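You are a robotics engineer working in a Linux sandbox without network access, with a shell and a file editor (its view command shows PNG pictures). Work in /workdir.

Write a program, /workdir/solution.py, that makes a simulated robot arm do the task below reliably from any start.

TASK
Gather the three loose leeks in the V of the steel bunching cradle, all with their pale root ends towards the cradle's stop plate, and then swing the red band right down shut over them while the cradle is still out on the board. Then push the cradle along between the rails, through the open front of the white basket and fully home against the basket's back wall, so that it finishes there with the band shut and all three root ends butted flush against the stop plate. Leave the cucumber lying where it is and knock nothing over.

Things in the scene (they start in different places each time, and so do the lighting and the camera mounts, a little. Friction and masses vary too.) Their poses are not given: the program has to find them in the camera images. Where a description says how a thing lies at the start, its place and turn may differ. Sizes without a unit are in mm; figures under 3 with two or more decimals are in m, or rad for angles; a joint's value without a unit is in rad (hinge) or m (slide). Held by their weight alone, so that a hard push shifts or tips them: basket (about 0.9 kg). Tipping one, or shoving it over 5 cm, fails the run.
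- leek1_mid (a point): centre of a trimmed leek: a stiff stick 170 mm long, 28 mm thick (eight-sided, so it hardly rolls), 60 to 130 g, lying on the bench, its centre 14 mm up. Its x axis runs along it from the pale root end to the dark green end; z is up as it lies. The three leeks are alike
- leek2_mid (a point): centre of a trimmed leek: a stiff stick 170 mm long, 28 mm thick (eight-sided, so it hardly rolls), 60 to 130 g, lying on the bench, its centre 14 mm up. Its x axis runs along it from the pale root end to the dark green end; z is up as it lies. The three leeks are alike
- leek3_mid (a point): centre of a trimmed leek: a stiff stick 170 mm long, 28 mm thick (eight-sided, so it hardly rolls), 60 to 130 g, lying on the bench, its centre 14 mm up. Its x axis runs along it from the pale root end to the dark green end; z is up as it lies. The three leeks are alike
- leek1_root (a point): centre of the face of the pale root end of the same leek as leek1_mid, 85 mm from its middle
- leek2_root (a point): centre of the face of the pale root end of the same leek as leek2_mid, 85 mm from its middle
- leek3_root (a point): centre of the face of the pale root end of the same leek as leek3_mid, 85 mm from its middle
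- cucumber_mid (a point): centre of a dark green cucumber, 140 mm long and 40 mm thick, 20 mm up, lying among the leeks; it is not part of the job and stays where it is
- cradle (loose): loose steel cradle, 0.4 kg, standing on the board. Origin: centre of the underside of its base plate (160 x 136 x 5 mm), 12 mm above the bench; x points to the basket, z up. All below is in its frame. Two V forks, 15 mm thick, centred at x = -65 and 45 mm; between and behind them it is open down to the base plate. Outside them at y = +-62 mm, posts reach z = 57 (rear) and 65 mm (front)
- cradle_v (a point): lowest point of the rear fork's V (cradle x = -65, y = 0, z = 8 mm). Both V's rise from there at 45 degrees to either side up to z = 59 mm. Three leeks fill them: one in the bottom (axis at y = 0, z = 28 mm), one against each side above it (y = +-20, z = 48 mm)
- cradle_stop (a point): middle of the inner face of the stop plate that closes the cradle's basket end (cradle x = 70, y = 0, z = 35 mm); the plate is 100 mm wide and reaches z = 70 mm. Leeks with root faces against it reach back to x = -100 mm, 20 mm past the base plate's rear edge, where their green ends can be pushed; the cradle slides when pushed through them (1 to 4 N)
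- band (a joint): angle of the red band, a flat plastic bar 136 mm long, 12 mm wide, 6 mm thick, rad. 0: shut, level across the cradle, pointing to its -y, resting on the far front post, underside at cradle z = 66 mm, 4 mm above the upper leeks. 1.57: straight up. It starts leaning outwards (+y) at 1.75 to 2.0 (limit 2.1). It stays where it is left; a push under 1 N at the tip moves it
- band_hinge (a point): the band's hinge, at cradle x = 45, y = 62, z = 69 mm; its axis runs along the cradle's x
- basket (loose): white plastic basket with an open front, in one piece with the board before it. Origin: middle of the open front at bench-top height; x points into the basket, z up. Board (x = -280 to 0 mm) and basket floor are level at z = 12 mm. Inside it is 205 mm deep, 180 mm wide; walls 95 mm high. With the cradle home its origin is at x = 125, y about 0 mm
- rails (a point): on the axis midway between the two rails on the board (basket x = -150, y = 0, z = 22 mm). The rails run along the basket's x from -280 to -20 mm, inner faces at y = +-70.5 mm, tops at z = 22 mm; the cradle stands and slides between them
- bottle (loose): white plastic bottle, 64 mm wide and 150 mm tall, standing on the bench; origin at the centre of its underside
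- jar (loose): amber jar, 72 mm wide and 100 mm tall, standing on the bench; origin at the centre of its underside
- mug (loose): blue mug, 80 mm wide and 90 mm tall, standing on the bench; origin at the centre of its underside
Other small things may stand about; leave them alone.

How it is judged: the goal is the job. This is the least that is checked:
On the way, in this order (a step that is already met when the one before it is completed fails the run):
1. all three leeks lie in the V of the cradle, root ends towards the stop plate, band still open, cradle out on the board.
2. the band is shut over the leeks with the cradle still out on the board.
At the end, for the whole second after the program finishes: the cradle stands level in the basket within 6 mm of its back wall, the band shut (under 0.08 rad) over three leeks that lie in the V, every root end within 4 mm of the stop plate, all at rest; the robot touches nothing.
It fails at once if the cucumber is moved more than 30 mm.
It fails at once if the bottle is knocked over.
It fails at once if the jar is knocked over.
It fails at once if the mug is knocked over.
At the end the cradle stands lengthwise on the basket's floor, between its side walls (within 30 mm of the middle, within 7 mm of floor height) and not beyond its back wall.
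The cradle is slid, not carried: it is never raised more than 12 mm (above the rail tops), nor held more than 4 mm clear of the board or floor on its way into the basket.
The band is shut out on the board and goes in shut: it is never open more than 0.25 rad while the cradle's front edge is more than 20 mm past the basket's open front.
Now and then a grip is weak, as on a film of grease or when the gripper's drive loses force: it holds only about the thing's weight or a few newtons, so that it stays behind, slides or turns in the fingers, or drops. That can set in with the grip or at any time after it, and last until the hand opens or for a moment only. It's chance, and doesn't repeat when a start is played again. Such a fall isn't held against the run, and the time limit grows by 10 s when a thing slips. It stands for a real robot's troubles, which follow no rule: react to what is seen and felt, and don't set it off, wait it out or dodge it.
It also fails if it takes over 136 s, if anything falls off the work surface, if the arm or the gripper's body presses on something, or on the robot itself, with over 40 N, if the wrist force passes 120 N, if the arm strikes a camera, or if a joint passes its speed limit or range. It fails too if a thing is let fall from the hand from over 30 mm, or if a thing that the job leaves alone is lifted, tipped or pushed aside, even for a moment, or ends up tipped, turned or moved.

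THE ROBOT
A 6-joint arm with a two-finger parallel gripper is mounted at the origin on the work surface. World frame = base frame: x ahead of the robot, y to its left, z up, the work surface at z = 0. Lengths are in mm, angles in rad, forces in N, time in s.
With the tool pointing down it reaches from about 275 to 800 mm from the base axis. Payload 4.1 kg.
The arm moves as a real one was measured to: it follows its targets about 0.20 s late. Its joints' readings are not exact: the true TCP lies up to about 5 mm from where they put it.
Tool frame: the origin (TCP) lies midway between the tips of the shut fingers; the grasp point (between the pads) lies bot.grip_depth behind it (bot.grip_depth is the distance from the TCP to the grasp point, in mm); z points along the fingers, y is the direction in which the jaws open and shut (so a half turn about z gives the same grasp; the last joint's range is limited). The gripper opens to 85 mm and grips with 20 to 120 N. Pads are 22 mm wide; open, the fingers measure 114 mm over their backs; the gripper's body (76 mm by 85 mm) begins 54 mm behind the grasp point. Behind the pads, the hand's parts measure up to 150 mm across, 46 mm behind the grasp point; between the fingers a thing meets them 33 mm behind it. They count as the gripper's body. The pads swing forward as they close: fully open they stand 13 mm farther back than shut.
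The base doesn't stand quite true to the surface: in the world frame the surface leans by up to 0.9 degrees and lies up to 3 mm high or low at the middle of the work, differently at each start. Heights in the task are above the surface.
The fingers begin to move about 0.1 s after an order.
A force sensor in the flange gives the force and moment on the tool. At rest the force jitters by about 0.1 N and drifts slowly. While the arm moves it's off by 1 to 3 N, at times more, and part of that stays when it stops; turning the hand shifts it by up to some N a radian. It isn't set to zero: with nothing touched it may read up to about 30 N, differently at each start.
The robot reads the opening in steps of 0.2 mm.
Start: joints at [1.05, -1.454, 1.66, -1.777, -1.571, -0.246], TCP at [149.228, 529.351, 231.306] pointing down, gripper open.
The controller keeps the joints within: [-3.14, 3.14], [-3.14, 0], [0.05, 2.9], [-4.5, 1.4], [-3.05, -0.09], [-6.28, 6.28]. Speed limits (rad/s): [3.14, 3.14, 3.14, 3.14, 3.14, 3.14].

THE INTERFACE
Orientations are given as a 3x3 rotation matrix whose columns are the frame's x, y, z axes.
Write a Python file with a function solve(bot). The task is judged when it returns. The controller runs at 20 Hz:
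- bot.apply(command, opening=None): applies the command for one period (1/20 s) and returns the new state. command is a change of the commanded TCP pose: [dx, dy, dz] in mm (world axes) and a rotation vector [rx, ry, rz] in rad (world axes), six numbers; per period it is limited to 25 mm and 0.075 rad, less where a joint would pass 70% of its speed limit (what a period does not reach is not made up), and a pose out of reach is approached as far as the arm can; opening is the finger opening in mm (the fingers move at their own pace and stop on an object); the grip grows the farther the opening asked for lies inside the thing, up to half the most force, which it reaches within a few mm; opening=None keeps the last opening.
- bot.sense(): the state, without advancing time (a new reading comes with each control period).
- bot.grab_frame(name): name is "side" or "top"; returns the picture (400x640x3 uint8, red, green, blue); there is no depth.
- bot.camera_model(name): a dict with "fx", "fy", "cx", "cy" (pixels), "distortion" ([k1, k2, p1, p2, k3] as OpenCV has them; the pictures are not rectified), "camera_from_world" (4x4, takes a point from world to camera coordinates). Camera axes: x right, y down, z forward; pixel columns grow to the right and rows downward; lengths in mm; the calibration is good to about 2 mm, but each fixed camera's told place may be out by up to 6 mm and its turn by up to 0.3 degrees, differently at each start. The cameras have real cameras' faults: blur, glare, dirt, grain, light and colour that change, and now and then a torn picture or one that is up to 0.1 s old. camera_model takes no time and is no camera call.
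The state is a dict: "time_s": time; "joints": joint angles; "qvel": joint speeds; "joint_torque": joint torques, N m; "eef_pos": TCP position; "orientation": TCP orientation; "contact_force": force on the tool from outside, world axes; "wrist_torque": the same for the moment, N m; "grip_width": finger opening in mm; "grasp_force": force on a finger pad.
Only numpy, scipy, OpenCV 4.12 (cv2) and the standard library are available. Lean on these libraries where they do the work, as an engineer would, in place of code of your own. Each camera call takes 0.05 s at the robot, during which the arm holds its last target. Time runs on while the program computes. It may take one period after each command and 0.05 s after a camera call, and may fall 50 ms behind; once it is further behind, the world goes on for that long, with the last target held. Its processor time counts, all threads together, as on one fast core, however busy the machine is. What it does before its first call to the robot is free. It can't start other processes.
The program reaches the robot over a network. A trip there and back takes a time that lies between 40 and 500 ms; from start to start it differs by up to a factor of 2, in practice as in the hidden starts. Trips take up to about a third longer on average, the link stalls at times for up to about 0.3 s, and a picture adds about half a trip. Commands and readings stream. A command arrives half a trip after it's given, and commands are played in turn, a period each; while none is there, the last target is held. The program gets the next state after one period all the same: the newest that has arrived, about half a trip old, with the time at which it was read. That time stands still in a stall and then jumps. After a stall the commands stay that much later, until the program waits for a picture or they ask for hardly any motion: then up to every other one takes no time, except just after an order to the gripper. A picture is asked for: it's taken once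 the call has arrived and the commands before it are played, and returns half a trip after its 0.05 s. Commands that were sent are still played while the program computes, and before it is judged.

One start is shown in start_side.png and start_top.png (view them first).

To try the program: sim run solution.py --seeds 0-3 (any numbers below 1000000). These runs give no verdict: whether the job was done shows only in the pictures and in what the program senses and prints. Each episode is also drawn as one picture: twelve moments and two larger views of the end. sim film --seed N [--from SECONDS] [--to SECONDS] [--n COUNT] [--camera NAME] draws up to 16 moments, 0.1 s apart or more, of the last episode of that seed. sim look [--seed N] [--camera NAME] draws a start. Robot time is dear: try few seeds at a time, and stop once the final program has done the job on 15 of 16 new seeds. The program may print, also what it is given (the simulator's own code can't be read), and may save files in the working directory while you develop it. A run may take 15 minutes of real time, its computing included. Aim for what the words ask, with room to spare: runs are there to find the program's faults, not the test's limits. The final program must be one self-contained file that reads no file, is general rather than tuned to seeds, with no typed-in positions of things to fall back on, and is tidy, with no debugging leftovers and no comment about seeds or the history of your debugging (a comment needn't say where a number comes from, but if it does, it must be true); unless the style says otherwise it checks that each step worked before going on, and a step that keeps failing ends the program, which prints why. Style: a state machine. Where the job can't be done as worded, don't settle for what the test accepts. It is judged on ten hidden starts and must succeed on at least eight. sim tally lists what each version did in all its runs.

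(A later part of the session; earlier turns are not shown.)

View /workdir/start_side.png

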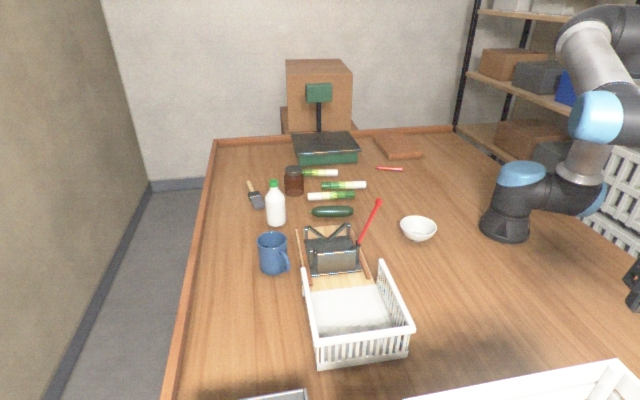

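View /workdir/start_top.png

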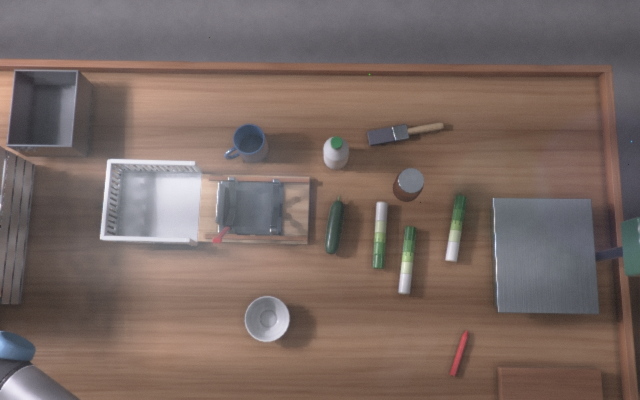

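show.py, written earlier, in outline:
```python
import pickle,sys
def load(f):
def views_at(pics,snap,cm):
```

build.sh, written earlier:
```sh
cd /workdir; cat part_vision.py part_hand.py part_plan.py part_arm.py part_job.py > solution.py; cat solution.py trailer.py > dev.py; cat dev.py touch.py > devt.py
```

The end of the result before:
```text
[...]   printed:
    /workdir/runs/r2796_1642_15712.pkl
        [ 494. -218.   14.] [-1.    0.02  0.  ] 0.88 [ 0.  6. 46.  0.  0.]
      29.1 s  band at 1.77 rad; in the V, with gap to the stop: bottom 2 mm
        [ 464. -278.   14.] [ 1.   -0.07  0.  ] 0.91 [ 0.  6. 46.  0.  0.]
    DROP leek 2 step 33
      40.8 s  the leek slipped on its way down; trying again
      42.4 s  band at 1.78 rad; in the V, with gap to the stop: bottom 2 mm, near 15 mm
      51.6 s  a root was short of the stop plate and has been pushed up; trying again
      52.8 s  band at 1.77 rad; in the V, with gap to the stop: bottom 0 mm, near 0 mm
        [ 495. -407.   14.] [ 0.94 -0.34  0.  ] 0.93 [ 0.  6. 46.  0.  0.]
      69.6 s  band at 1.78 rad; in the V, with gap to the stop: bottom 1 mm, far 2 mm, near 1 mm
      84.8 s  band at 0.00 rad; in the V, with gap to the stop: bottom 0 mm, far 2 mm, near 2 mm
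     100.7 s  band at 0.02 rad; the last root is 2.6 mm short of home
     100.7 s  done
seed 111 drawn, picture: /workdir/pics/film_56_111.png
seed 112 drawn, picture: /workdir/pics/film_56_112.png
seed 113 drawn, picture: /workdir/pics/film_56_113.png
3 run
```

```bash
cd /workdir; cat > t16.py <<'E'
from show import *
import glob
out=[]
for f in sys.argv[1:]:
    log,pics,snaps,cm=load(f); row=[]
    if snaps[-1][0]!='check_home': continue
    for s in (snaps[-3],snaps[-1]):
        V=views_at(pics,s,cm); c=s[4]['cradle']; side=V[1]
        u=side.camera.project(out_of(c,(45,0,66))); k=side.camera.focal[0]/np.linalg.norm(c[:3,3]-side.camera.position); h=int(95*k)
        u0=u.astype(int)-[h,h//2]; im=cv2.resize(side.image[u0[1]:u0[1]+h,u0[0]:u0[0]+2*h,::-1].astype(np.uint8),(640,320),interpolation=cv2.INTER_CUBIC)
        cv2.polylines(im,[((side.camera.project(out_of(c,[HINGE,HINGE+[0,-136,0]]))-u0+.5)*320/h).astype(np.int32)],False,(255,0,0)); row.append(im)
    b0,b1=snaps[-3][4]['basket'],snaps[-1][4]['basket']; B=np.linalg.inv(snaps[-1][4]['bench'])
    P=[l[2] for l in log if l[0]=='push']; F=np.array([p['contact_force'] for p in P]); X=np.array([into(b0,out_of(B,p['eef_pos'])) for p in P]); i=X[:,0].argmax()
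    print(f[-19:-10],'band %.2f %.2f'%(snaps[-3][4]['band'],snaps[-1][4]['band']),'press %.1f'%(min(out_of(B,l[2]['eef_pos'])[2] for l in log if l[0]=='shut_band')-84),'basket moved',into(b0,b1[:3,3])[:2],'cradle',into(b1,c[:3,3])[:2],round(yaw_of(c)-yaw_of(b1),3),list(map(float,snaps[-1][4]['seated'].values())),'F',((F[i-3:i].mean(0)-F[i+18:i+22].mean(0))@b0[:3,0]).round(1),'cuc moved',np.linalg.norm([s for s in snaps if s[0]=='choose_leek'][-1][4]['cuc'][0]-snaps[2][4]['cuc'][0]).round(1))
    out.append(np.hstack(row))
cv2.imwrite('m0.png',np.vstack(out[:6]))
E
python3 t16.py runs/* old/r2562* old/r3033* old/r2734* old/r2613* old/r2743* old/r2800*
```

View /workdir/m0.png

```text
2533_1593 band 0.01 0.06 press 0.3 basket moved [ 2.56 -0.42] cradle [124.04   1.86] 0.008 [-1.0, -1.0, 0.5] F nan cuc moved 0.2
2693_1215 band 0.00 0.00 press -0.4 basket moved [ 1.09 -0.22] cradle [125.1    0.78] 0.006 [-1.0, 0.5, 0.5] F nan cuc moved 0.3
2713_1670 band 0.03 0.05 press 1.9 basket moved [ 2.38 -0.37] cradle [123.18   2.6 ] 0.005 [-2.5, -1.5, -1.5] F -5.1 cuc moved 0.5
2796_1642 band 0.00 0.02 press -0.4 basket moved [ 1.97 -0.18] cradle [124.9    2.13] 0.017 [0.0, 2.5, 0.5] F nan cuc moved 0.0
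3045_1405 band 0.00 0.02 press -0.2 basket moved [ 1.27 -0.35] cradle [125.76   1.83] 0.01 [1.0, 2.0, 2.5] F -4.0 cuc moved 17.8
2562_1899 band 0.04 0.06 press 3.3 basket moved [ 3.04 -0.28] cradle [121.93   0.42] -0.008 [-3.0, -2.5, -2.5] F -7.7 cuc moved 0.0
3033_1767 band 0.00 0.04 press -1.8 basket moved [0.59 0.03] cradle [124.89  -0.2 ] 0.015 [-2.0, 0.0, 0.0] F -7.7 cuc moved 0.2
2734_1656 band 0.02 0.02 press 2.9 basket moved [ 2.58 -0.27] cradle [125.    -1.36] 0.015 [0.0, 2.0, 0.5] F -6.7 cuc moved 0.5
2613_1555 band 0.00 0.01 press 1.3 basket moved [-0.15  0.06] cradle [124.34   1.51] 0.005 [-1.5, 0.0, 0.0] F -2.2 cuc moved 0.2
2743_1637 band -0.01 0.00 press 0.2 basket moved [ 1.41 -0.13] cradle [125.57   0.26] 0.004 [0.0, 1.0, 1.5] F -6.4 cuc moved 0.9
2800_1472 band -0.01 0.01 press -1.4 basket moved [1.22 0.03] cradle [126.02  -0.35] 0.004 [0.5, 0.5, 0.5] F -6.6 cuc moved 0.8
/workdir/t16.py:14: RuntimeWarning: Mean of empty slice.
  print(f[-19:-10],'band %.2f %.2f'%(snaps[-3][4]['band'],snaps[-1][4]['band']),'press %.1f'%(min(out_of(B,l[2]['eef_pos'])[2] for l in log if l[0]=='shut_band')-84),'basket moved',into(b0,b1[:3,3])[:2],'cradle',into(b1,c[:3,3])[:2],round(yaw_of(c)-yaw_of(b1),3),list(map(float,snaps[-1][4]['seated'].values())),'F',((F[i-3:i].mean(0)-F[i+18:i+22].mean(0))@b0[:3,0]).round(1),'cuc moved',np.linalg.norm([s for s in snaps if s[0]=='choose_leek'][-1][4]['cuc'][0]-snaps[2][4]['cuc'][0]).round(1))
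numpy/_core/_methods.py:136: RuntimeWarning: invalid value encountered in divide
  ret = um.true_divide(
```

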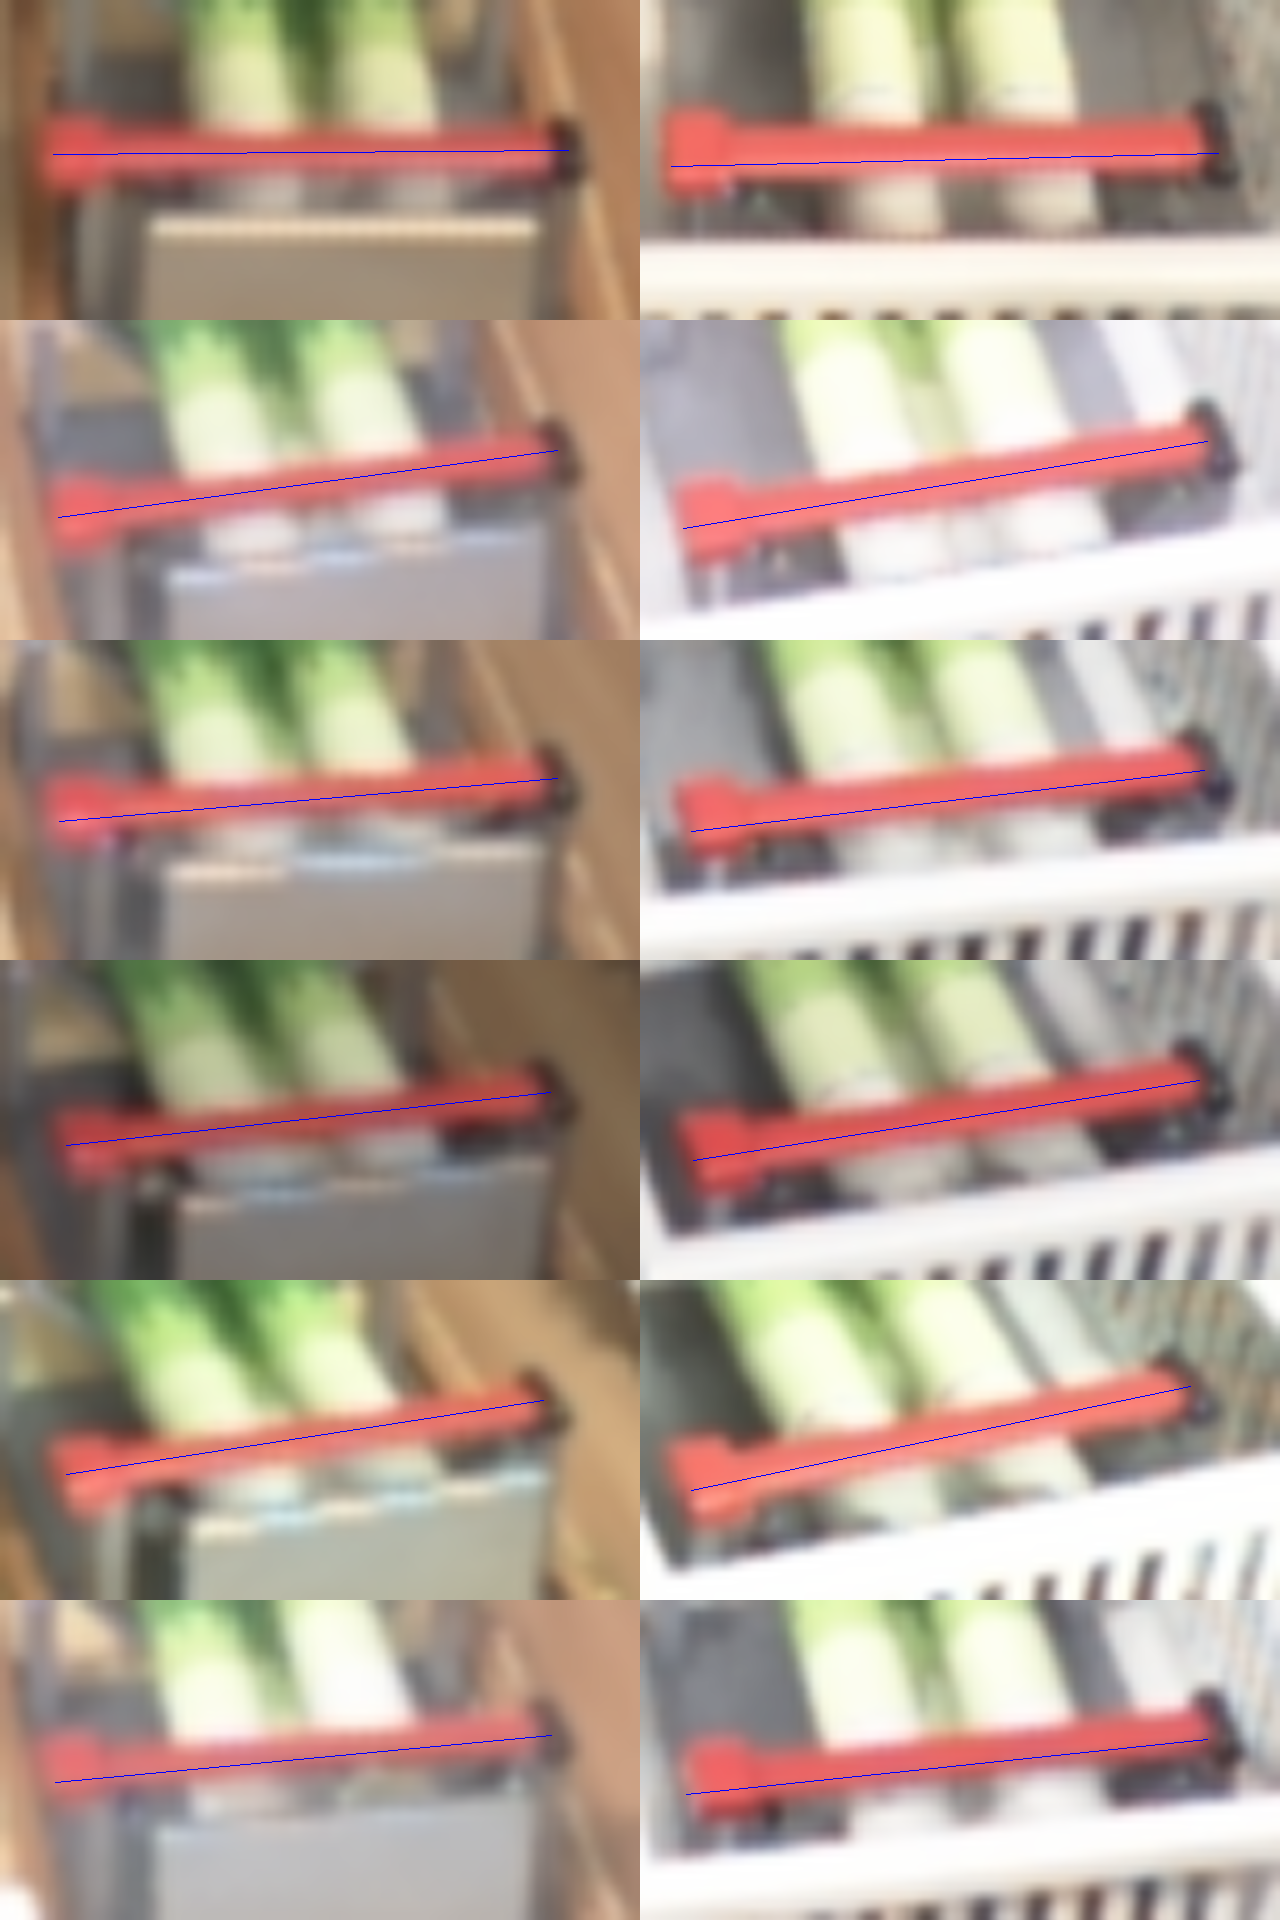

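```bash
cd /workdir && sh build.sh; wc -l solution.py; cat -n solution.py | sed -n 1,480p
```

```bash
cd /workdir && cat -n solution.py | sed -n 480,900p
```

```bash
cd /workdir && cat -n solution.py | sed -n 900,1500p
```

```text
1256 solution.py
     1	"""Bunch three leeks in the cradle, shut the band and push the cradle home into the basket.
     2	
     3	Lengths are in mm and angles in rad. Poses are 4x4 matrices in the bench frame: the robot's
     4	base frame, raised and leaned so that the bench top is z = 0. The job is the state machine
     5	in class Job, at the end of the file.
     6	"""
     7	from dataclasses import dataclass
     8	
     9	import cv2
    10	import numpy as np
    11	from scipy.optimize import least_squares, minimize
    12	from scipy.signal import argrelmax
    13	from scipy.spatial.transform import Rotation
    14	
    15	cv2.setNumThreads(1)
    16	
    17	# ------------------------------------------------------------------ sizes of things
    18	
    19	LEEK_HALF, LEEK_RADIUS = 85.0, 14.0
    20	CUCUMBER_HALF, CUCUMBER_RADIUS = 70.0, 20.0
    21	FLOOR_Z = 12.0                        # board and basket floor above the bench
    22	HOME_X = 125.0                        # cradle origin in the basket frame when home
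    23	SEATED_X = -15.0                      # cradle x of the middle of a leek butted against the stop
    24	SLOTS = {"bottom": (0.0, 28.0), "far": (-20.0, 48.0), "near": (20.0, 48.0)}   # cradle y, z
    25	HINGE = np.array([45.0, 62.0, 69.0])
    26	BAND_LENGTH = 136.0
    27	REACH = (275.0, 800.0)
    28	UP = np.array([0.0, 0.0, 1.0])
    29	
    30	# A leek's colour bands, root first: where each ends along the leek, and its colour.
    31	LEEK_BANDS = ((-37, (224, 218, 208)), (-7, (219, 219, 179)), (19, (180, 197, 126)),
    32	              (49, (119, 153, 97)), (85, (102, 131, 90)))
    33	WOOD, BOARD, STEEL, WHITE = (165, 122, 98), (235, 205, 160), (130, 130, 130), (235, 232, 230)
    34	
    35	# Colour features, as weights of red, green and blue.
    36	RED, GREEN, BLUE = np.eye(3)
    37	COOL = BLUE - RED                     # steel and white plastic against wood
    38	GREENNESS = GREEN - (RED + BLUE) / 2  # about zero for everything but the vegetables
    39	REDNESS = RED + BLUE - 2 * GREEN
    40	
    41	# Outline edges: feature (higher inside), ends (x, y), outward normal, and the edge's height for
    42	# a camera on its outer and on its inner side (None where it is hidden from there).
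    43	BASKET_EDGES = [(BLUE, (217, -95), (217, 95), (1, 0), None, 95),
    44	                (BLUE, (211, -90), (211, 90), (1, 0), 0, None),
    45	                (BLUE, (0, -70), (0, 70), (-1, 0), 12, 12),
    46	                (GREEN, (-280, -68), (-280, 68), (-1, 0), 12, 12),
    47	                (BLUE, (5, 102), (210, 102), (0, 1), 85, 95),
    48	                (BLUE, (5, -102), (210, -102), (0, -1), 85, 95),
    49	                (GREEN, (-275, 90), (-10, 90), (0, 1), 12, 12),
    50	                (GREEN, (-275, -90), (-10, -90), (0, -1), 12, 12),
    51	                (-GREEN, (-275, 80.5), (-25, 80.5), (0, 1), 12, 22),
    52	                (-GREEN, (-275, -80.5), (-25, -80.5), (0, -1), 12, 22)]
    53	CRADLE_EDGES = [(COOL, (77, -45), (77, 45), (1, 0), None, 70),
    54	                (COOL, (80, -65), (80, 65), (1, 0), 0, None),
    55	                (COOL, (-79, 36), (-79, 66), (-1, 0), 0, None),
    56	                (COOL, (-79, -36), (-79, -66), (-1, 0), 0, None),
    57	                (COOL, (-55, 68), (30, 68), (0, 1), 5, 5),
    58	                (COOL, (-55, -68), (30, -68), (0, -1), 5, 5)]
    59	
    60	
    61	class Failure(Exception):
    62	    """The job cannot go on; the message says why."""
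    63	
    64	
    65	# ------------------------------------------------------------------ geometry
    66	
    67	def pose(position, rotation=np.eye(3)):
    68	    matrix = np.eye(4)
    69	    matrix[:3, :3], matrix[:3, 3] = rotation, position
    70	    return matrix
    71	
    72	
    73	def flat_pose(x, y, yaw, z=0.0):
    74	    c, s = np.cos(yaw), np.sin(yaw)
    75	    return pose((x, y, z), [[c, -s, 0], [s, c, 0], [0, 0, 1]])
    76	
    77	
    78	def yaw_of(frame):
    79	    return np.arctan2(frame[1, 0], frame[0, 0])
    80	
    81	
    82	def out_of(frame, points):
    83	    return np.asarray(points, float) @ frame[:3, :3].T + frame[:3, 3]
    84	
    85	
    86	def into(frame, points):
    87	    return (np.asarray(points, float) - frame[:3, 3]) @ frame[:3, :3]
    88	
    89	
    90	def unit(vector):
    91	    return vector / np.linalg.norm(vector)
    92	
    93	
    94	def turn(rotation_vector):
    95	    return Rotation.from_rotvec(rotation_vector).as_matrix()
    96	
    97	
    98	def grid(xs, ys, zs):
    99	    return np.stack(np.meshgrid(xs, ys, zs, indexing="ij"), -1).reshape(-1, 3).astype(float)
   100	
   101	
   102	def maximise(score, start, steps):
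   103	    """Local maximum of score near start; steps are the first trial steps. Returns (x, score)."""
   104	    start, steps = np.asarray(start, float), np.asarray(steps, float)
   105	    simplex = np.vstack([np.zeros(len(steps)), np.eye(len(steps))])
   106	    best = minimize(lambda u: -score(start + u * steps), simplex[0], method="Nelder-Mead",
   107	                    options={"initial_simplex": simplex, "xatol": 0.04, "fatol": np.inf})
   108	    return start + best.x * steps, -best.fun
   109	
   110	
   111	def correlation(samples, templates):
   112	    """Best normalised correlation of (..., points, channels) samples with any of the templates."""
   113	    def normalised(values):
   114	        values = (values - values.mean(-2, keepdims=True)).reshape(*values.shape[:-2], -1)
   115	        return values / (np.linalg.norm(values, axis=-1, keepdims=True) + 1e-6)
   116	
   117	    return (normalised(samples) @ normalised(templates).T).max(-1)
   118	
   119	
   120	# ------------------------------------------------------------------ cameras
   121	
   122	class Camera:
   123	    def __init__(self, model):
   124	        self.focal = np.array([model["fx"], model["fy"]])
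   125	        self.centre = np.array([model["cx"], model["cy"]])
   126	        self.distortion = np.array(model["distortion"], float)
   127	        self.frame = np.linalg.inv(model["camera_from_world"])
   128	
   129	    @property
   130	    def position(self):
   131	        return self.frame[:3, 3]
   132	
   133	    def project(self, points, frame=None):
   134	        # Written out because cv2.projectPoints also computes Jacobians, which is slow.
   135	        p = into(self.frame if frame is None else frame, points)
   136	        x, y = p[..., 0] / p[..., 2], p[..., 1] / p[..., 2]
   137	        k1, k2, p1, p2, k3 = self.distortion
   138	        r2 = x * x + y * y
   139	        radial = 1 + r2 * (k1 + r2 * (k2 + r2 * k3))
   140	        bent = np.stack([x * radial + 2 * p1 * x * y + p2 * (r2 + 2 * x * x),
   141	                         y * radial + 2 * p2 * x * y + p1 * (r2 + 2 * y * y)], -1)
   142	        return bent * self.focal + self.centre
   143	
   144	    def at_height(self, point, z):
   145	        """The point at height z that is seen in the same pixel as the given point."""
   146	        ray = point - self.position
   147	        return self.position + ray * (z - self.position[2]) / ray[..., 2:]
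   148	
   149	    def calibrate(self, sightings):
   150	        """Correct the told pose from (point, pixel) pairs, within the errors it may have."""
   151	        spread = np.array([5.0] * 3 + [0.003] * 3)
   152	
   153	        def corrected(x):
   154	            return self.frame @ pose(x[:3] * spread[:3], turn(x[3:] * spread[3:]))
   155	
   156	        def residuals(x):
   157	            misses = [self.project(point, corrected(x)) - pixel for point, pixel in sightings]
   158	            return np.concatenate([np.ravel(misses) / 0.3, x])
   159	
   160	        self.frame = corrected(least_squares(residuals, np.zeros(6), loss="soft_l1", f_scale=2).x)
   161	
   162	
   163	class View:
   164	    """A picture together with the camera that took it."""
   165	
   166	    def __init__(self, camera, pictures):
   167	        self.camera = camera
   168	        self.image = cv2.GaussianBlur(np.mean(pictures, 0, dtype=np.float32), (0, 0), 0.6)
   169	
   170	    def colours(self, points):
   171	        pixels = self.camera.project(points).astype(np.float32)
   172	        rows = pixels.reshape(-1, pixels.shape[-2], 2)
   173	        found = cv2.remap(self.image, rows, None, cv2.INTER_LINEAR,
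   174	                          borderMode=cv2.BORDER_REPLICATE)
   175	        return found.reshape(*pixels.shape[:-1], 3)
   176	
   177	    def plan(self, step, z):
   178	        """The bench ahead of the robot as seen from straight above: (points, colours)."""
   179	        xs, ys = np.arange(150, 900, step), np.arange(-750, 750, step)
   180	        points = grid(xs, ys, [z]).reshape(len(xs), len(ys), 3)
   181	        return points, self.colours(points)
   182	
   183	
   184	def high_pass(image, sigma):
   185	    return image - cv2.GaussianBlur(image, (0, 0), sigma)
   186	
   187	
   188	# ------------------------------------------------------------------ basket, cradle and band
   189	
   190	class Outline:
   191	    """Pairs of points astride a thing's edges; their contrast peaks at the thing's pose."""
   192	
   193	    def __init__(self, edges, views, frame, gap=2.5, spacing=5.0):
   194	        self.parts = []
   195	        for view in views:
   196	            eye = into(frame, view.camera.position)
   197	            points, weights = [], []
   198	            for feature, start, end, normal, from_outside, from_inside in edges:
   199	                z = from_outside if np.dot(eye[:2] - start, normal) > 0 else from_inside
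   200	                if z is None:
   201	                    continue
   202	                line = np.linspace(start, end, int(np.hypot(*np.subtract(end, start)) / spacing) + 2)
   203	                for side in (-1, 1):
   204	                    points += [(*p, z) for p in line + side * gap * np.array(normal)]
   205	                    weights += [-side * feature] * len(line)
   206	            self.parts.append((view, np.array(points), 2 * np.array(weights) / len(points)))
   207	
   208	    def contrast(self, frame, shifts=np.zeros((1, 3))):
   209	        """Mean contrast with the thing at this pose, for each shift of it."""
   210	        return np.mean([np.tensordot(view.colours(out_of(frame, points) + shifts[:, None]), weights)
   211	                        for view, points, weights in self.parts], 0)
   212	
   213	
   214	def basket_guesses(view, count):
   215	    """Rough poses of the basket, by matching a drawing of it at every turn."""
   216	    step, half = 10.0, 30
   217	    features = np.column_stack([COOL, GREEN / 2]).astype(np.float32)
   218	    points, colours = view.plan(step, FLOOR_Z)
   219	    picture = high_pass(colours @ features, 4)
   220	    picture /= np.sqrt(cv2.GaussianBlur((picture ** 2).sum(2), (0, 0), 5) + 25)[..., None]
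   221	    picture = cv2.copyMakeBorder(picture, *[half] * 4, cv2.BORDER_CONSTANT)
   222	    span = np.arange(-half, half + 1) * step
   223	    x, y = np.meshgrid(span, span, indexing="ij")
   224	    drawing = np.full((*x.shape, 3), WOOD, np.float32)
   225	    drawing[(x > -280) & (x < 0) & (abs(y) < 90)] = BOARD
   226	    drawing[(x > -210) & (x < -50) & (abs(y) < 68)] = STEEL
   227	    drawing[(x >= 0) & (x < 235) & (abs(y) < 104)] = WHITE
   228	    drawing = high_pass(drawing @ features, 4)
   229	    found = []
   230	    for degrees in range(0, 360, 6):
   231	        warp = cv2.getRotationMatrix2D((half, half), degrees, 1)
   232	        scores = cv2.matchTemplate(picture, cv2.warpAffine(drawing, warp, x.shape), cv2.TM_CCORR)
   233	        _, score, _, (column, row) = cv2.minMaxLoc(scores)
   234	        found.append((score, *points[row, column, :2], np.radians(degrees)))
   235	    return [flat_pose(*guess[1:]) for guess in sorted(found, reverse=True)[:count]]
   236	
   237	
   238	def search_basket(views):
   239	    """The guess of either camera that fits both pictures best, after trying poses around it."""
   240	    span = np.arange(-30, 31, 6)
   241	    shifts = grid(span, span, [0])
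   242	    found = []
   243	    for guess in (guess for view in views for guess in basket_guesses(view, 2)):
   244	        outline = Outline(BASKET_EDGES, views, guess, gap=5, spacing=25)
   245	        for yaw in yaw_of(guess) + np.radians(np.arange(-4.5, 5, 1.5)):
   246	            scores = outline.contrast(flat_pose(*guess[:2, 3], yaw), shifts)
   247	            found.append((scores.max(), *(guess[:3, 3] + shifts[scores.argmax()])[:2], yaw))
   248	    return flat_pose(*max(found)[1:])
   249	
   250	
   251	def fit_basket(views, guess, free_height=False):
   252	    """Basket pose near the guess, and the contrast of its outline."""
   253	    level = flat_pose(*guess[:2, 3], yaw_of(guess))
   254	    shifts = grid(range(-32, 33, 4), range(-12, 13, 4), range(-12, 13, 4) if free_height else [0])
   255	    shifts = shifts @ level[:3, :3].T
   256	    contrasts = Outline(BASKET_EDGES, views, level, gap=4, spacing=20).contrast(level, shifts)
   257	    *place, z = level[:3, 3] + shifts[contrasts.argmax()]
   258	    x = np.array([*place, yaw_of(level), z])[:4 if free_height else 3]
   259	    for gap in (4, 2.5):
   260	        outline = Outline(BASKET_EDGES, views, level, gap)
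   261	        x, contrast = maximise(lambda x: outline.contrast(flat_pose(*x))[0],
   262	                               x, gap * np.array([1, 1, 0.005, 1])[:len(x)])
   263	    return flat_pose(*x), contrast
   264	
   265	
   266	def band_direction(angle):
   267	    return np.stack([0 * angle, -np.cos(angle), np.sin(angle)], -1)
   268	
   269	
   270	def band_contrast(views, cradle, angles):
   271	    """How much redder the pictures are along the band than just beside it, for each angle."""
   272	    directions = band_direction(np.atleast_1d(angles))[:, None]
   273	    lines = out_of(cradle, HINGE + np.linspace(20, 130, 30)[:, None] * directions)
   274	    contrasts = []
   275	    for view in views:
   276	        aside = np.cross(lines[:, -1:] - lines[:, :1], lines[:, :1] - view.camera.position)
   277	        aside /= np.linalg.norm(aside, axis=-1, keepdims=True)
   278	        redness = view.colours(np.array([lines + t * aside for t in (-10, -2, 2, 10)])) @ REDNESS
   279	        contrasts.append((-0.5, 0.5, 0.5, -0.5) @ redness.mean(-1))
   280	    return np.mean(contrasts, 0)
   281	
   282	
   283	def fit_band(views, cradle):
   284	    """The band's angle and its contrast."""
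   285	    angles = np.arange(-0.06, 2.15, 0.01)
   286	    contrasts = band_contrast(views, cradle, angles)
   287	    return angles[contrasts.argmax()], contrasts.max()
   288	
   289	
   290	def fit_cradle(views, basket):
   291	    """Pose of the cradle standing between the rails, and the contrast of its outline."""
   292	    def placed(x):
   293	        return basket @ flat_pose(*x, FLOOR_Z)
   294	
   295	    def score(x):
   296	        play = abs(x[1]) + 80 * abs(x[2])
   297	        return outline.contrast(placed(x))[0] - 0.1 * play - 3 * max(play - 3, 0)
   298	
   299	    outline = Outline(CRADLE_EDGES, views, placed((-140, 0, 0)))
   300	    xs = np.arange(-230, -50, 2.0)
   301	    contrasts = outline.contrast(placed((0, 0, 0)), np.outer(xs, basket[:3, 0]))
   302	    # Of the places where the outline stands out, the right one also has the band on it.
   303	    peaks = argrelmax(contrasts, order=5)[0]
   304	    peaks = [contrasts.argmax(), *peaks[np.argsort(-contrasts[peaks])[:4]]]
   305	    best = max(peaks, key=lambda i: contrasts[i] + fit_band(views, placed((xs[i], 0, 0)))[1] / 3)
   306	    x, contrast = maximise(score, (xs[best], 0, 0), (2, 1, 0.01))
   307	    return placed(x), contrast
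   308	
   309	
   310	# ------------------------------------------------------------------ leeks and cucumber
   311	
   312	@dataclass
   313	class Stick:
   314	    """A leek (axis from root to green end) or the cucumber, and how well it matched."""
   315	    centre: np.ndarray
   316	    axis: np.ndarray
   317	    score: float = 0.0
   318	
   319	    def along(self, distances):
   320	        return self.centre + np.multiply.outer(distances, self.axis)
   321	
   322	    def distance(self, points, half):
   323	        """Distance, seen from above, from the points to the axis within half of the centre."""
   324	        nearest = self.along(np.clip((points - self.centre) @ self.axis, -half, half))
   325	        return np.linalg.norm((points - nearest)[..., :2], axis=-1)
   326	
   327	    @property
   328	    def frame(self):
   329	        aside = unit(np.cross(UP, self.axis))
   330	        return pose(self.centre, np.column_stack([self.axis, aside, np.cross(self.axis, aside)]))
   331	
   332	    def upper_side(self, half, radius):
   333	        along, angle, _ = grid(np.arange(-half, half + 1, 5), np.linspace(0, np.pi, 9), [0]).T
   334	        return out_of(self.frame, np.column_stack([along, radius * np.cos(angle), radius * np.sin(angle)]))
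   335	
   336	
   337	class StickPattern:
   338	    """The colour features of a stick, on a grid that may take in some bench around it."""
   339	
   340	    def __init__(self, bands, radius, features, along, across):
   341	        self.weights = np.column_stack(features).astype(np.float32)
   342	        self.along, self.across, _ = grid(along, across, [0]).T
   343	        span = np.arange(-110, 111)
   344	        drawing = np.full((len(span), len(span), 3), WOOD, np.float32)
   345	        for end, colour in reversed(bands):
   346	            drawing[np.ix_((span >= -bands[-1][0]) & (span <= end), abs(span) <= radius)] = colour
   347	        cells = np.searchsorted(span, self.along), np.searchsorted(span, self.across)
   348	        # Glare burns out the pale stripes, so the pattern comes in several exposures.
   349	        self.features = np.array([cv2.GaussianBlur(np.minimum(gain * drawing, 255), (0, 0), 2.5)[cells]
   350	                                  for gain in (1.0, 1.3, 1.6)]) @ self.weights
   351	
   352	    def sample(self, view, centre, axis):
   353	        """The features seen on the grid, for one pose or for stacks of centres and axes."""
   354	        aside = np.cross(axis, centre - view.camera.position)
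   355	        aside /= np.linalg.norm(aside, axis=-1, keepdims=True)
   356	        points = (centre[..., None, :] + self.along[:, None] * axis[..., None, :]
   357	                  + self.across[:, None] * aside[..., None, :])
   358	        return view.colours(points) @ self.weights
   359	
   360	    def score(self, view, centre, axis):
   361	        return correlation(self.sample(view, centre, axis), self.features)
   362	
   363	    def search(self, view, spot):
   364	        """The best level poses, in two directions, with the spot on the stick's green half."""
   365	        yaws, shifts, _ = grid(np.radians(np.arange(0, 360, 10)), (0, 15, 30, 45, 60), [0]).T
   366	        axes = np.column_stack([np.cos(yaws), np.sin(yaws), 0 * yaws])
   367	        centres = spot - shifts[:, None] * axes
   368	        scores = self.score(view, centres, axes)
   369	        best = scores.argmax()
   370	        crossing = np.argmax(scores - (axes @ axes[best] > 0.9))
   371	        return [Stick(centres[i], axes[i], scores[i]) for i in (best, crossing)]
   372	
   373	    def refine(self, view, stick):
   374	        """Fit place and turn, keeping height and slope."""
   375	        def moved(x):
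   376	            return stick.centre + (x[0], x[1], 0), flat_pose(0, 0, x[2])[:3, :3] @ stick.axis
   377	
   378	        x, score = maximise(lambda x: self.score(view, *moved(x)), (0, 0, 0), (3, 3, 0.05))
   379	        return Stick(*moved(x), score)
   380	
   381	
   382	LEEK = StickPattern(LEEK_BANDS, LEEK_RADIUS, (GREENNESS, BLUE / 3),
   383	                    range(-95, 96, 5), range(-20, 21, 4))
   384	LEEK_STRIPES = StickPattern(LEEK_BANDS, LEEK_RADIUS, (GREENNESS, BLUE / 3),
   385	                            range(-44, 73, 2), (-2, 0, 2))
   386	CUCUMBER = StickPattern(((66, (55, 85, 58)),), CUCUMBER_RADIUS - 1, (GREEN - RED, GREEN / 4),
   387	                        range(-80, 81, 5), range(-28, 29, 4))
   388	
   389	
   390	def strongest_spots(top, feature, z, count, apart=4, away_from=()):
   391	    """The places about within reach where a colour feature stands out most, some cells apart."""
   392	    points, colours = top.plan(5.0, z)
   393	    strength = high_pass(cv2.GaussianBlur(colours @ feature, (0, 0), 1.8), 8)
   394	    radius = np.hypot(points[..., 0], points[..., 1])
   395	    free = (radius > REACH[0]) & (radius < REACH[1] + 60)
   396	    for leek in away_from:
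   397	        free &= leek.distance(points, LEEK_HALF) > 22
   398	    spots = []
   399	    for _ in range(count):
   400	        row, column = np.unravel_index(np.argmax(np.where(free, strength, -np.inf)), free.shape)
   401	        spots.append(points[row, column])
   402	        free[max(row - apart, 0):row + apart + 1, max(column - apart, 0):column + apart + 1] = False
   403	    return spots
   404	
   405	
   406	def has_leek_stripes(top, stick):
   407	    """Whether the stick is striped like a leek, unlike the cucumber or the bottle and its cap."""
   408	    middle, end = (top.colours(stick.along(np.linspace((0, 25), (14, 75), 8).T)) @ GREENNESS).mean(1)
   409	    stripes = LEEK_STRIPES.score(top, stick.centre, stick.axis)
   410	    return middle > 0.45 * end > 0 and stripes > 0.85 and stripes + stick.score > 1.6
   411	
   412	
   413	def find_leeks(top, known=(), thorough=False):
   414	    """The leeks in view, best match first; known ones are kept even when partly hidden."""
   415	    leeks = [LEEK.refine(top, leek) for leek in known]
   416	    leeks = [leek for leek, was in zip(leeks, known)
   417	             if leek.score > 0.7 and np.linalg.norm(leek.centre - was.centre) < 5]
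   418	
   419	    def is_new(stick):
   420	        return all(leek.distance(stick.centre, 40) > 16 or leek.axis @ stick.axis < 0.95
   421	                   for leek in leeks)
   422	
   423	    spots = strongest_spots(top, GREENNESS, LEEK_RADIUS, *((90, 1) if thorough else (20, 4)))
   424	    rough = [stick for spot in spots for stick in LEEK.search(top, spot)]
   425	    for stick in sorted(rough, key=lambda stick: -stick.score)[:70]:
   426	        if stick.score > 0.5 and is_new(stick):
   427	            stick = LEEK.refine(top, stick)
   428	            if is_new(stick) and has_leek_stripes(top, stick):
   429	                leeks.append(stick)
   430	    return sorted(leeks, key=lambda stick: -stick.score)
   431	
   432	
   433	def find_cucumber(top, leeks):
   434	    """The best match for the cucumber away from the leeks, or None."""
   435	    spots = strongest_spots(top, GREEN - RED, CUCUMBER_RADIUS, 16, away_from=leeks)
   436	    rough = sorted((CUCUMBER.search(top, spot)[0] for spot in spots), key=lambda stick: -stick.score)
   437	    fits = [CUCUMBER.refine(top, stick) for stick in rough[:3]]
   438	    fits = [stick for stick in fits if stick.score > 0.7
   439	            and all(leek.distance(stick.centre, 40) > 15 for leek in leeks)]
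   440	    return max(fits, key=lambda stick: stick.score, default=None)
   441	
   442	
   443	def leek_height(top, side, leek):
   444	    """Height of a level leek's axis from the two views, and how well the side view agrees."""
   445	    def score(x):
   446	        return LEEK.score(side, top.camera.at_height(leek.centre, x[0]) + x[1] * leek.axis, leek.axis)
   447	
   448	    start = max(((leek.centre[2] + dz, 0) for dz in range(-14, 15, 2)), key=score)
   449	    x, agreement = maximise(score, start, (2, 2))
   450	    return x[0], agreement
   451	
   452	
   453	def triangulate_leek(top, side, leek):
   454	    """A propped-up leek's pose from both views, where the side view clearly contradicts the guess."""
   455	    heading, upwards = unit(leek.axis * (1, 1, 0)), unit(top.camera.position - leek.centre)
   456	    level = unit(leek.axis - leek.axis[2] / upwards[2] * upwards)
   457	    heights, slopes, _ = grid(np.arange(18, 110, 4), np.arange(-0.7, 0.71, 0.07), [0]).T
   458	    centres = top.camera.at_height(leek.centre[None], heights[:, None])
   459	    axes = level + np.outer(slopes, upwards)
   460	    axes /= np.linalg.norm(axes, axis=1, keepdims=True)
   461	    above_bench = heights - LEEK_HALF * abs(axes[:, 2]) > 8
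   462	    best = np.argmax(LEEK.score(side, centres, axes) * above_bench)
   463	
   464	    def moved(x):
   465	        return centres[best] + x[:3], unit(axes[best] + x[3] * np.cross(UP, heading) + x[4] * UP)
   466	
   467	    x, _ = maximise(lambda x: LEEK.score(top, *moved(x)) + LEEK.score(side, *moved(x)),
   468	                    np.zeros(5), (2, 2, 2, 0.03, 0.04))
   469	    if LEEK.score(side, *moved(x)) > max(0.65, LEEK.score(side, leek.centre, leek.axis) + 0.08):
   470	        return Stick(*moved(x), LEEK.score(top, *moved(x)))
   471	    return leek
   472	
   473	
   474	def slot_leek(cradle, slot, gap=0.0):
   475	    """The leek in a slot of the V, its root this far from the stop plate."""
   476	    return Stick(out_of(cradle, (SEATED_X - gap, *SLOTS[slot])), -cradle[:3, 0])
   477	
   478	
   479	def read_slot(top, cradle, slot):
   480	    """Gap to the stop plate of the leek in this slot, and how well its stripes match.
```

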